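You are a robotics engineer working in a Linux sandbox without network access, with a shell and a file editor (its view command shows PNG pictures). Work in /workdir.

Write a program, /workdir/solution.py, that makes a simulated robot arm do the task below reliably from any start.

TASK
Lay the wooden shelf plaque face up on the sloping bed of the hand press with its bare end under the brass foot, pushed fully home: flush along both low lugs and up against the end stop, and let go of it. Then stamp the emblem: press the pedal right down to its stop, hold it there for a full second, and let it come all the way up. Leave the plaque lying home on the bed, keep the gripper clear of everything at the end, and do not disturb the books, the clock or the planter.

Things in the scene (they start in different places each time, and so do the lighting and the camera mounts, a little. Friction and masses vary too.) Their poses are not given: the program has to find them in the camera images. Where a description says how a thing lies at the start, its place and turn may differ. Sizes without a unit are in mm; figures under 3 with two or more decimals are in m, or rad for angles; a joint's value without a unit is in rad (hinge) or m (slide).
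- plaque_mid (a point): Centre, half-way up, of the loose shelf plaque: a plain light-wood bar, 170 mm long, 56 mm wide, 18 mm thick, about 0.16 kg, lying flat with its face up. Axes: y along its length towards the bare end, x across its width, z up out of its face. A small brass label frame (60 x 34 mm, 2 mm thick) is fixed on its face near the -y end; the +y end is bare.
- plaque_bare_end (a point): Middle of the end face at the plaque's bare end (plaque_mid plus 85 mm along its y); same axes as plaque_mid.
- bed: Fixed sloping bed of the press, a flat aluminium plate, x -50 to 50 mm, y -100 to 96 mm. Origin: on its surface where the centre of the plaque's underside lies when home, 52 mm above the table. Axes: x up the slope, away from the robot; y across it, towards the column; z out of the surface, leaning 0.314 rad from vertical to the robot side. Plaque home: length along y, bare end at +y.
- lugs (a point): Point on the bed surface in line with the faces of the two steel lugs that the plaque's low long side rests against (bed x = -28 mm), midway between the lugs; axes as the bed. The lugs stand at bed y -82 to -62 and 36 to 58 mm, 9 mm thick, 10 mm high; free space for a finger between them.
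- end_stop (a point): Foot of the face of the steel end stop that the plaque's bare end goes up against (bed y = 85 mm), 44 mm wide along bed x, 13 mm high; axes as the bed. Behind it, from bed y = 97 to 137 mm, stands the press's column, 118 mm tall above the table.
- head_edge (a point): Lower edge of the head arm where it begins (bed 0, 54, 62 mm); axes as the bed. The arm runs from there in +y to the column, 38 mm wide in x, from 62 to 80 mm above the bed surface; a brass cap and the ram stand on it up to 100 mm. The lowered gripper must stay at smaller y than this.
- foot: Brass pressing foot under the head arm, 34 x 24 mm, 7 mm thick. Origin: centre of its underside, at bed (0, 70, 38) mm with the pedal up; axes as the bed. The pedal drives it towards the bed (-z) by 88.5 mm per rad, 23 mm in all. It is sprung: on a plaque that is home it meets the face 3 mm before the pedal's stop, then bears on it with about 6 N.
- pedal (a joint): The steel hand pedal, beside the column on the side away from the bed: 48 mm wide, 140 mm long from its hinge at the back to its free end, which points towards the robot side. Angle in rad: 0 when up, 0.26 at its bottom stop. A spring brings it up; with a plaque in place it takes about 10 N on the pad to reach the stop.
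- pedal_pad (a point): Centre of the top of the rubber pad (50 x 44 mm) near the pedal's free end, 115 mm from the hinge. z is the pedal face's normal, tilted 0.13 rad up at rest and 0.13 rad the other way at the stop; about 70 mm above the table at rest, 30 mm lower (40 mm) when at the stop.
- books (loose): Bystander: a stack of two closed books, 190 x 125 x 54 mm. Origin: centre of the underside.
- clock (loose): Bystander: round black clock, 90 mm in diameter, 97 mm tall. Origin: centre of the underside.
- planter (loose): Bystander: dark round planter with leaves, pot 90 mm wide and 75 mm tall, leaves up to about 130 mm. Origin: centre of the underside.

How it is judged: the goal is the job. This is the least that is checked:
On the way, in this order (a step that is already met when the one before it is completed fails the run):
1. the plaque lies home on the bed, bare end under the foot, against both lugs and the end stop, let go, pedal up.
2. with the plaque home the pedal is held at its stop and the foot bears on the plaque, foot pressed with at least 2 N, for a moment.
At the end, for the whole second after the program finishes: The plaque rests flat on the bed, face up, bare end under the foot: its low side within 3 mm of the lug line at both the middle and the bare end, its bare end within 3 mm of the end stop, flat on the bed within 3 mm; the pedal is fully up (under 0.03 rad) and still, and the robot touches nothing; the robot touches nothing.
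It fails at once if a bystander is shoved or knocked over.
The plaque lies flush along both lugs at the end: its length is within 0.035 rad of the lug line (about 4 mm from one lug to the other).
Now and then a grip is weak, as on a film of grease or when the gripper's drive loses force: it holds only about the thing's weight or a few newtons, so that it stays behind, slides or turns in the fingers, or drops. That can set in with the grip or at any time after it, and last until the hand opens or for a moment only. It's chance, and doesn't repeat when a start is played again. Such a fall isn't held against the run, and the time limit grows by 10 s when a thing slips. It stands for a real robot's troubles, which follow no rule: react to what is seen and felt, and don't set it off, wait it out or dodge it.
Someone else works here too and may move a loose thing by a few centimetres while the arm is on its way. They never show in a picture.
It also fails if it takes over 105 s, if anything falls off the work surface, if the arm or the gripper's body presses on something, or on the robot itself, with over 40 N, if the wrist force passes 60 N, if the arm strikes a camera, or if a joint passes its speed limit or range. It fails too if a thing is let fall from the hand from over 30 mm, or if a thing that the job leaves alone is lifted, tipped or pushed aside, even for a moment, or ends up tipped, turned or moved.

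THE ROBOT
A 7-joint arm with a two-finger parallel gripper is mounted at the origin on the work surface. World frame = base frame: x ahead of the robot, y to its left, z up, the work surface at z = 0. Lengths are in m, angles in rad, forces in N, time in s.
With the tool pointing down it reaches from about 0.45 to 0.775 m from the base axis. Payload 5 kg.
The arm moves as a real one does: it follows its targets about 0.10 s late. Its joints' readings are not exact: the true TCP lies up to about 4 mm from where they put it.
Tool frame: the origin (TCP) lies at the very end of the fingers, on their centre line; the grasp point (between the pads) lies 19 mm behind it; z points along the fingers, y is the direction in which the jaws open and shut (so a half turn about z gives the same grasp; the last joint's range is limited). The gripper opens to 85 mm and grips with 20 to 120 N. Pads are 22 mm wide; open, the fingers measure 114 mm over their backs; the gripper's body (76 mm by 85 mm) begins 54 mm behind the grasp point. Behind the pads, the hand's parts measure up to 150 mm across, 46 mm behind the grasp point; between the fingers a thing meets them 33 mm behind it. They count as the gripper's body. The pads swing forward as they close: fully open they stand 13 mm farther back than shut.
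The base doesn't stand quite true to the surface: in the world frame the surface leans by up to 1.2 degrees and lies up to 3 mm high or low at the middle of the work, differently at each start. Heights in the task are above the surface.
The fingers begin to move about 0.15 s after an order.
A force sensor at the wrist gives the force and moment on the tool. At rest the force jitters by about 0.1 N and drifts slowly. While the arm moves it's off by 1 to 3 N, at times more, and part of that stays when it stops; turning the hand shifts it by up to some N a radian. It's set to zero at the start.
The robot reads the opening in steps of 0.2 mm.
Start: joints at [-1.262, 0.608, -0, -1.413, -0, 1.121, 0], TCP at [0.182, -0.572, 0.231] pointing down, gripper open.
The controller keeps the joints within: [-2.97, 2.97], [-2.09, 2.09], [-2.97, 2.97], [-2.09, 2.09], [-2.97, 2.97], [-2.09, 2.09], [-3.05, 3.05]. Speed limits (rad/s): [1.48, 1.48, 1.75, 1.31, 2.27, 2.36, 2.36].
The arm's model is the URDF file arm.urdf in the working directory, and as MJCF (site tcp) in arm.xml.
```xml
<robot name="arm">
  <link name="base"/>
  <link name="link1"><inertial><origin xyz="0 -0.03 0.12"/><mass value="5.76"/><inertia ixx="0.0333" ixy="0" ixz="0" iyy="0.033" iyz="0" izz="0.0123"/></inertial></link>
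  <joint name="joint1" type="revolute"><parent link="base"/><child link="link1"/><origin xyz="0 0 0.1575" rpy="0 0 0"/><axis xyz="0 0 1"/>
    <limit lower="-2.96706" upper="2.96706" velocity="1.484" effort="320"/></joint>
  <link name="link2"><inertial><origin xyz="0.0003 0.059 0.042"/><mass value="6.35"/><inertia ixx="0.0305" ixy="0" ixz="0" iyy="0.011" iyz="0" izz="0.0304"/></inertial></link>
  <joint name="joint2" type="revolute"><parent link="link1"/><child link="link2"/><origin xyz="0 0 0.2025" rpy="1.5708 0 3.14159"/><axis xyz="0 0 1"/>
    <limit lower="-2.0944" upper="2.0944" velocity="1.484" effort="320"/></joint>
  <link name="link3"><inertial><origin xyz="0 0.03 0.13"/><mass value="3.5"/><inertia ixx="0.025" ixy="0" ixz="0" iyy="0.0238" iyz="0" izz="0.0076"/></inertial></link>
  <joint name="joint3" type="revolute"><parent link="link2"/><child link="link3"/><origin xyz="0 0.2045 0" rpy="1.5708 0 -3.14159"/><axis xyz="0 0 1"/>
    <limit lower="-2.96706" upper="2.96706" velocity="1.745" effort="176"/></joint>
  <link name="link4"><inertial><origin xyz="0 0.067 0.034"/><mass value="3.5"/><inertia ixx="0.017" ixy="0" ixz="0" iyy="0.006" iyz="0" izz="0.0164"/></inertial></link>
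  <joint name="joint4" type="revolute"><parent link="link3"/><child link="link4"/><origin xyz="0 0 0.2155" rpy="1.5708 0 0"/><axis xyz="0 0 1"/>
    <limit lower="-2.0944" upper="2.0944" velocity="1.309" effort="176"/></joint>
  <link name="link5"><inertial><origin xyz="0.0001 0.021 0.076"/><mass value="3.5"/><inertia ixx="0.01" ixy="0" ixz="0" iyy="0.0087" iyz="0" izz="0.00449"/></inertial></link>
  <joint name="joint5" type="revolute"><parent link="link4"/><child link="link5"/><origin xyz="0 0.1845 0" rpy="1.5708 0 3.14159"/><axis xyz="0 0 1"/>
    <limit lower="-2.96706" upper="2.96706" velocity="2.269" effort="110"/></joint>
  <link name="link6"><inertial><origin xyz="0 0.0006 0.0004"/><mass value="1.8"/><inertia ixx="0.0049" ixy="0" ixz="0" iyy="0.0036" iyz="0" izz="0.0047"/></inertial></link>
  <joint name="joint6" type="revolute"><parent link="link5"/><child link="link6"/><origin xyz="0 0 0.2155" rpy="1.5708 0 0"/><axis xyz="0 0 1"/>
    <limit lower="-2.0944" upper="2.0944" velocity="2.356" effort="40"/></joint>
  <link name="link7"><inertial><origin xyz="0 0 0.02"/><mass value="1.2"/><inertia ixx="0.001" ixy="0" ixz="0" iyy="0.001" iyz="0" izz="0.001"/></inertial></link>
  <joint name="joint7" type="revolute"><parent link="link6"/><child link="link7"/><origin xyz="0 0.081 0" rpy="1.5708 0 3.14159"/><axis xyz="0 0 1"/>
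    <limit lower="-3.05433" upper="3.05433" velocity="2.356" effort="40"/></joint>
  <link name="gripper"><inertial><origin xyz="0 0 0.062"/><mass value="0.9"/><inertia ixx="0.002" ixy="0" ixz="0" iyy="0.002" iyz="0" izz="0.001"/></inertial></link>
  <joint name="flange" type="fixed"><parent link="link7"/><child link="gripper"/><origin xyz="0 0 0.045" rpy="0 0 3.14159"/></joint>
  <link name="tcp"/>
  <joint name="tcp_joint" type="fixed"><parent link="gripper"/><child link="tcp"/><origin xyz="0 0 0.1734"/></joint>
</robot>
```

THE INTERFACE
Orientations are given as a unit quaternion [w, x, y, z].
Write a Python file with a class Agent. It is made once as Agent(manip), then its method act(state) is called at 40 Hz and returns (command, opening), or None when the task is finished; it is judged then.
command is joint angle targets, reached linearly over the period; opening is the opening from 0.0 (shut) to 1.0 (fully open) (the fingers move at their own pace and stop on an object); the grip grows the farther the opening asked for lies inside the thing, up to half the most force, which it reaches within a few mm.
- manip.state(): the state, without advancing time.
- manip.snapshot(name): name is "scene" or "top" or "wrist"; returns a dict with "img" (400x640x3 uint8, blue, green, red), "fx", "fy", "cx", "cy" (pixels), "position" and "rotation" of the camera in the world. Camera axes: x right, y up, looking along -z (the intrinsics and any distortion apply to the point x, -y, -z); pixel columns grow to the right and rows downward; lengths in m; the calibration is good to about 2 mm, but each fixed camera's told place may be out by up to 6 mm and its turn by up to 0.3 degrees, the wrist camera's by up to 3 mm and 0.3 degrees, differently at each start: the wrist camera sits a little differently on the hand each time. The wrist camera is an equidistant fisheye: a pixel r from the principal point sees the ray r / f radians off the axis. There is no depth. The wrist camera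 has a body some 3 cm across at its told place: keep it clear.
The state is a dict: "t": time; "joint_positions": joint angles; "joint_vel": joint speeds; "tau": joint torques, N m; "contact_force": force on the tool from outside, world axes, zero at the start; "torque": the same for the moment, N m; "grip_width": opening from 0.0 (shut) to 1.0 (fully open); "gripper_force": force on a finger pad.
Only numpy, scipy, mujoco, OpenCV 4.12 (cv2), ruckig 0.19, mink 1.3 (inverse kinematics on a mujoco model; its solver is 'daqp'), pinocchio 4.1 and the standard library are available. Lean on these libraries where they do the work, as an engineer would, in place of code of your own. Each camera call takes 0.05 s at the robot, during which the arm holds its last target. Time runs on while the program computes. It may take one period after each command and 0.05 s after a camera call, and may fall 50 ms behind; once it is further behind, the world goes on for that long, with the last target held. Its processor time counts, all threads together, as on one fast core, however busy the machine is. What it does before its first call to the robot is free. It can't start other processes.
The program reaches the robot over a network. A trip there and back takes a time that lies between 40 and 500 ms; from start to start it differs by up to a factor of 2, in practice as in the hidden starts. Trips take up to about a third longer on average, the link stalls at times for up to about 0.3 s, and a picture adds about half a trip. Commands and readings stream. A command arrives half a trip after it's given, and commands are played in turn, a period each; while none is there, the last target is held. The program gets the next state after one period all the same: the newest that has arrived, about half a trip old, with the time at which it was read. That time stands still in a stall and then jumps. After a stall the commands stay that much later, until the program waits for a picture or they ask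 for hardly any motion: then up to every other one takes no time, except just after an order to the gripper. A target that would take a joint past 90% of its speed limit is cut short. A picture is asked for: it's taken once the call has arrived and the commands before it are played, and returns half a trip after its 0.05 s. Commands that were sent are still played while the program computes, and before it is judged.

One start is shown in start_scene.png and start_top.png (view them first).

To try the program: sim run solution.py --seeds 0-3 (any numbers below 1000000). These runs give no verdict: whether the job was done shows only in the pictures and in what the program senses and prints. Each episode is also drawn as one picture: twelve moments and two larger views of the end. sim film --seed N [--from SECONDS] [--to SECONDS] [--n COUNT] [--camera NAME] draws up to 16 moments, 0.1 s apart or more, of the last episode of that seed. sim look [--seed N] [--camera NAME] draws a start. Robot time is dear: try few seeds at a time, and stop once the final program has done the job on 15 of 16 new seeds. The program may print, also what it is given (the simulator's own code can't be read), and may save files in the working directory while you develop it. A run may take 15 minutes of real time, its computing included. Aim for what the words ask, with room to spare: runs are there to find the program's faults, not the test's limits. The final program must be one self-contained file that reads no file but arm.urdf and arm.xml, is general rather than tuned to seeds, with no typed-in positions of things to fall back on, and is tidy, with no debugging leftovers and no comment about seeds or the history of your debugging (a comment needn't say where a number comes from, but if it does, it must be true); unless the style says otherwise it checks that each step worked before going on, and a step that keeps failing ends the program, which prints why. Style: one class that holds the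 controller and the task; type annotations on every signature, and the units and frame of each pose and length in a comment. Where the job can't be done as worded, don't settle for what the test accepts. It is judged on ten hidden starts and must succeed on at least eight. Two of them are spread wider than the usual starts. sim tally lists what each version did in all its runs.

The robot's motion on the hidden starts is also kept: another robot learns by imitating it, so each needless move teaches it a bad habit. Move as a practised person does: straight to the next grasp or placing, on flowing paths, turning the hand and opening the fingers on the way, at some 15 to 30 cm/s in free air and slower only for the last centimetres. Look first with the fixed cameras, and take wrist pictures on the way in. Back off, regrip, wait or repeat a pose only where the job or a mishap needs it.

View /workdir/start_scene.png

View /workdir/start_top.png

```bash
cd /workdir; ls -la; cat arm.xml; sim --help; nproc; python -V
```

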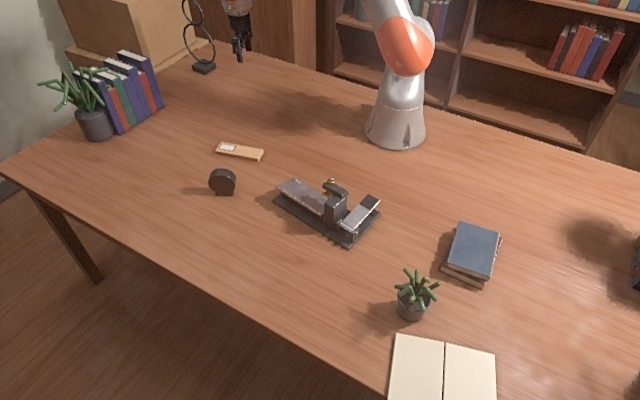

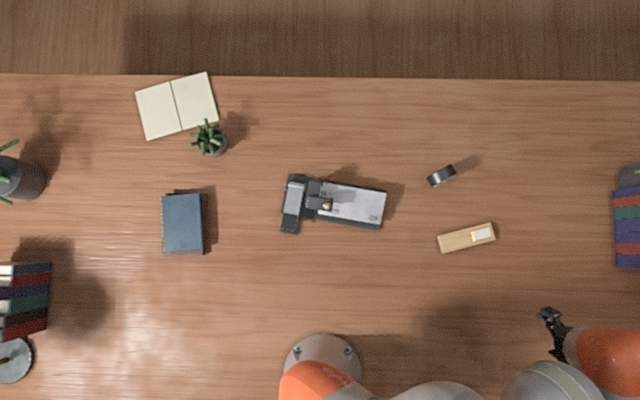

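```text
total 724
drwxr-xr-x  3 agent agent   4096 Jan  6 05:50 .
drwxr-xr-x 23 root  root    4096 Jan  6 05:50 ..
-rw-r--r--  1 agent agent   3293 Jan  1  1970 arm.urdf
-rw-r--r--  1 agent agent   2247 Jan  1  1970 arm.xml
drwxr-xr-x  2 agent agent   4096 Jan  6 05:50 pics
-rw-r--r--  1 agent agent 348402 Jan  1  1970 start_scene.png
-rw-r--r--  1 agent agent 366658 Jan  1  1970 start_top.png
<mujoco model="arm">
  <compiler angle="radian" eulerseq="XYZ"/>
  <worldbody>
    <body name="link1" pos="0 0 0.1575" euler="0 0 0">
      <joint name="joint1" axis="0 0 1" range="-2.96706 2.96706" armature="6.59"/>
      <inertial pos="0 -0.03 0.12" mass="5.76" fullinertia="0.0333 0.033 0.0123 0 0 0"/>
      <body name="link2" pos="0 0 0.2025" euler="1.5708 0 3.14159">
        <joint name="joint2" axis="0 0 1" range="-2.0944 2.0944" armature="6.58"/>
        <inertial pos="0.0003 0.059 0.042" mass="6.35" fullinertia="0.0305 0.011 0.0304 0 0 0"/>
        <body name="link3" pos="0 0.2045 0" euler="1.5708 0 -3.14159">
          <joint name="joint3" axis="0 0 1" range="-2.96706 2.96706" armature="3.12"/>
          <inertial pos="0 0.03 0.13" mass="3.5" fullinertia="0.025 0.0238 0.0076 0 0 0"/>
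          <body name="link4" pos="0 0 0.2155" euler="1.5708 0 0">
            <joint name="joint4" axis="0 0 1" range="-2.0944 2.0944" armature="3.12"/>
            <inertial pos="0 0.067 0.034" mass="3.5" fullinertia="0.017 0.006 0.0164 0 0 0"/>
            <body name="link5" pos="0 0.1845 0" euler="1.5708 0 3.14159">
              <joint name="joint5" axis="0 0 1" range="-2.96706 2.96706" armature="1.76"/>
              <inertial pos="0.0001 0.021 0.076" mass="3.5" fullinertia="0.01 0.0087 0.00449 0 0 0"/>
              <body name="link6" pos="0 0 0.2155" euler="1.5708 0 0">
                <joint name="joint6" axis="0 0 1" range="-2.0944 2.0944" armature="0.512"/>
                <inertial pos="0 0.0006 0.0004" mass="1.8" fullinertia="0.0049 0.0036 0.0047 0 0 0"/>
                <body name="link7" pos="0 0.081 0" euler="1.5708 0 3.14159">
                  <joint name="joint7" axis="0 0 1" range="-3.05433 3.05433" armature="0.504"/>
                  <inertial pos="0 0 0.02" mass="1.2" fullinertia="0.001 0.001 0.001 0 0 0"/>
                  <body name="gripper" pos="0 0 0.045" euler="0 0 3.14159">
                    <inertial pos="0 0 0.062" mass="0.9" diaginertia="0.002 0.002 0.001"/>
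                    <site name="tcp" pos="0 0 0.1734"/>
                  </body>
                </body>
              </body>
            </body>
          </body>
        </body>
      </body>
    </body>
  </worldbody>
</mujoco>usage: sim [-h] {run,look,film,tally} ...

positional arguments:
  {run,look,film,tally}

options:
  -h, --help            show this help message and exit
4
Python 3.13.15
```

```bash
cd /workdir; for c in run look film tally; do sim $c --help; done; ls pics; sim look --seed 1; sim look --seed 1 --camera wrist; ls pics
```

```text
usage: sim run [-h] [--seeds SEEDS] [--film] program

positional arguments:
  program

options:
  -h, --help     show this help message and exit
  --seeds SEEDS
  --film
usage: sim look [-h] [--seed SEED] [--camera CAMERA]

options:
  -h, --help       show this help message and exit
  --seed SEED
  --camera CAMERA
usage: sim film [-h] [--seed SEED] [--from START] [--to STOP] [--n N]
                [--camera CAMERA]

options:
  -h, --help       show this help message and exit
  --seed SEED
  --from START
  --to STOP
  --n N
  --camera CAMERA
usage: sim tally [-h] [program]

positional arguments:
  program

options:
  -h, --help  show this help message and exit
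picture: /workdir/pics/look_1.png
picture: /workdir/pics/look_2.png
look_1.png
look_2.png
```

View /workdir/pics/look_1.png

View /workdir/pics/look_2.png

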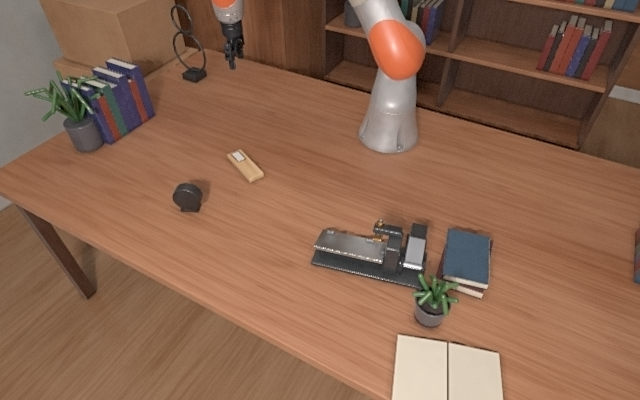

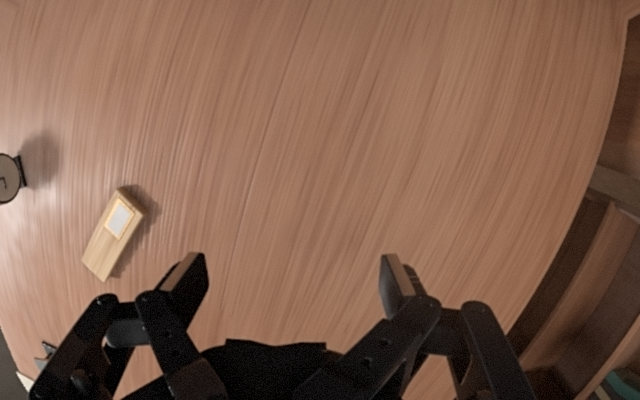

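```bash
cd /workdir; mkdir -p data dev; cat > dev/snap.py <<'E'
import pickle, os, time, numpy as np
class Agent:
    def __init__(self, manip):
        self.m=manip
    def act(self, s):
        d={'s':s}
        for n in ('top','scene','wrist'):
            d[n]=self.m.snapshot(n); print(n,self.m.state()['t'],{k:(np.round(v,4).tolist()) for k,v in d[n].items() if k!='img'})
        print(s)
        k=len([f for f in os.listdir('/workdir/data') if f.startswith('snap')])
        pickle.dump(d,open(f'/workdir/data/snap_{time.time_ns()}.pkl','wb'))
        return None
E
sim run dev/snap.py --seeds 0-1; ls data
```

```text
seed 0: ran (3.08 s)
  peaks (forces smoothed over 0.04 s; joint_speed as a share of its limit): {'wrist_N': 0.03, 'joint_speed': 0.0}
  printed:
    top 0.4 {'fx': 444.1437, 'fy': 444.1437, 'cx': 320.8543, 'cy': 192.6571, 'position': [0.4001, -0.0243, 1.4111], 'rotation': [-0.7031, -0.0447, 0.0382, 0.7087]}
    scene 1.0167 {'fx': 421.1031, 'fy': 421.1031, 'cx': 325.2704, 'cy': 204.1738, 'position': [1.337, 0.4542, 1.0269], 'rotation': [0.457, 0.194, 0.3228, 0.8058]}
    wrist 1.5583 {'fx': 309.7069, 'fy': 309.7069, 'cx': 318.5091, 'cy': 197.0275, 'position': [0.1941, -0.6468, 0.3735], 'rotation': [-0.1521, 0.0228, -0.1489, 0.9768]}
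    {'t': 0.0, 'joint_positions': array([-1.26200420e+00,  6.07797807e-01,  8.16870231e-06, -1.41319823e+00,
            6.80624349e-08,  1.12058965e+00,  8.02779508e-06]), 'joint_vel': array([-7.54136509e-04, -9.29284781e-05, -6.00175704e-04,  8.48863340e-04,
            8.34937461e-05,  2.52539061e-03, -2.93302885e-05]), 'tau': array([-1.96681920e-01, -5.77643169e+01, -5.14040727e-01,  2.40191232e+01,
           -6.56062920e-01, -1.38239603e-02,  3.85256749e-02]), 'contact_force': array([0., 0., 0.]), 'torque': array([-0.00217942, -0.00140973, -0.00327819]), 'gripper_force': 0.0, 'grip_width': 1.0011475409836064}
seed 1: ran (2.53 s)
  peaks (forces smoothed over 0.04 s; joint_speed as a share of its limit): {'wrist_N': 0.04, 'joint_speed': 0.0}
  printed:
    top 0.3 {'fx': 444.1437, 'fy': 444.1437, 'cx': 320.8543, 'cy': 192.6571, 'position': [0.4058, 0.0036, 1.432], 'rotation': [-0.6989, -0.0389, 0.038, 0.7132]}
    scene 0.6667 {'fx': 421.1031, 'fy': 421.1031, 'cx': 325.2704, 'cy': 204.1738, 'position': [1.3556, 0.4453, 0.9671], 'rotation': [0.4665, 0.2039, 0.3323, 0.794]}
    wrist 1.05 {'fx': 309.7069, 'fy': 309.7069, 'cx': 318.5091, 'cy': 197.0275, 'position': [0.1941, -0.6468, 0.3735], 'rotation': [-0.1521, 0.0228, -0.1489, 0.9768]}
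    {'t': 0.0, 'joint_positions': array([-1.26199916e+00,  6.07802486e-01,  9.50315787e-07, -1.41320317e+00,
            1.53647427e-06,  1.12060348e+00, -2.09674543e-06]), 'joint_vel': array([-0.00046467,  0.00027273,  0.00058137,  0.00066327,  0.00029511,
           -0.00025307,  0.000369  ]), 'tau': array([ 9.27496280e-01, -5.79479974e+01,  3.73173510e-02,  2.39706489e+01,
           -5.68586335e-01,  2.06114417e-02,  3.79447977e-02]), 'contact_force': array([0., 0., 0.]), 'torque': array([ 0.00323495, -0.00740143,  0.00218979]), 'gripper_force': 0.0, 'grip_width': 1.0011475409836064}
2 run
snap_1799214674776493233.pkl
snap_1799214675912065980.pkl
```

```bash
cd /workdir; sed -i '/print(s)/d; s/; print(n,self.*$//' dev/snap.py; sim run dev/snap.py --seeds 2-15 | grep seed; cat > dev/mont.py <<'E'
import pickle,glob,cv2,numpy as np
fs=sorted(glob.glob('data/snap_*'))
ims=[pickle.load(open(f,'rb'))['top']['img'][60:340,100:560] for f in fs]
for i,im in enumerate(ims): ims[i]=cv2.putText(im.copy(),str(i),(5,20),0,0.7,(255,255,255),2)
cv2.imwrite('pics/m.png',np.vstack([np.hstack(ims[i:i+4]) for i in range(0,16,4)]))
E
python dev/mont.py
```

View /workdir/pics/m.png

```text
seed 2: ran (2.53 s)
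seed 3: ran (2.63 s)
seed 4: ran (2.93 s)
seed 5: ran (3.06 s)
seed 6: ran (2.73 s)
seed 7: ran (2.61 s)
seed 8: ran (3.21 s)
seed 9: ran (2.67 s)
seed 10: ran (2.87 s)
seed 11: ran (2.68 s)
seed 12: ran (2.88 s)
seed 13: ran (2.9 s)
seed 14: ran (3.21 s)
seed 15: ran (3.35 s)
```

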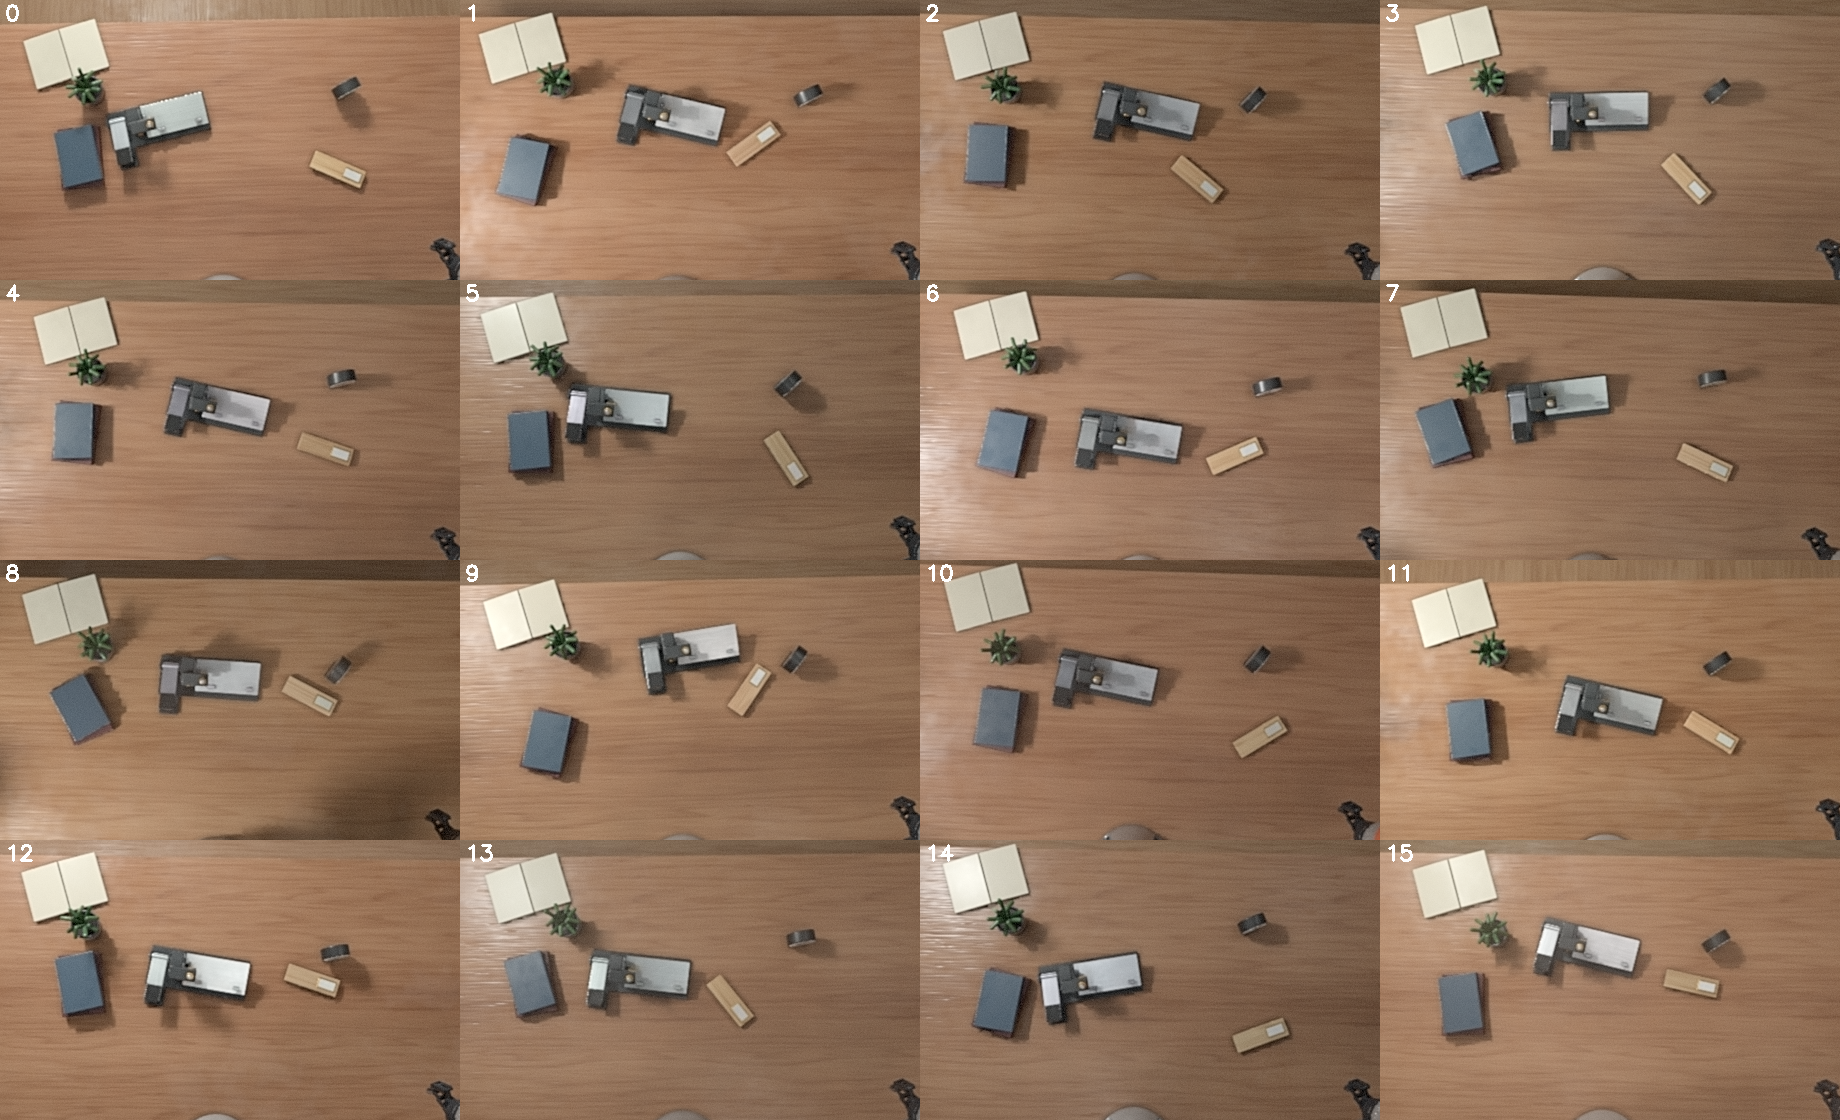

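```bash
cd /workdir; cat > dev/z.py <<'E'
import pickle,glob,cv2,numpy as np
fs=sorted(glob.glob('data/snap_*'))
d=pickle.load(open(fs[3],'rb'));e=pickle.load(open(fs[0],'rb'))
r=lambda a:cv2.resize(a,(900,600),interpolation=cv2.INTER_CUBIC)
cv2.imwrite('pics/m.png',np.vstack([np.hstack([r(d['top']['img'][130:230,250:400]),r(e['top']['img'][130:230,190:340])]),np.hstack([r(d['scene']['img'][170:290,250:430]),r(e['scene']['img'][190:310,290:470])])]))
E
python dev/z.py
```

View /workdir/pics/m.png

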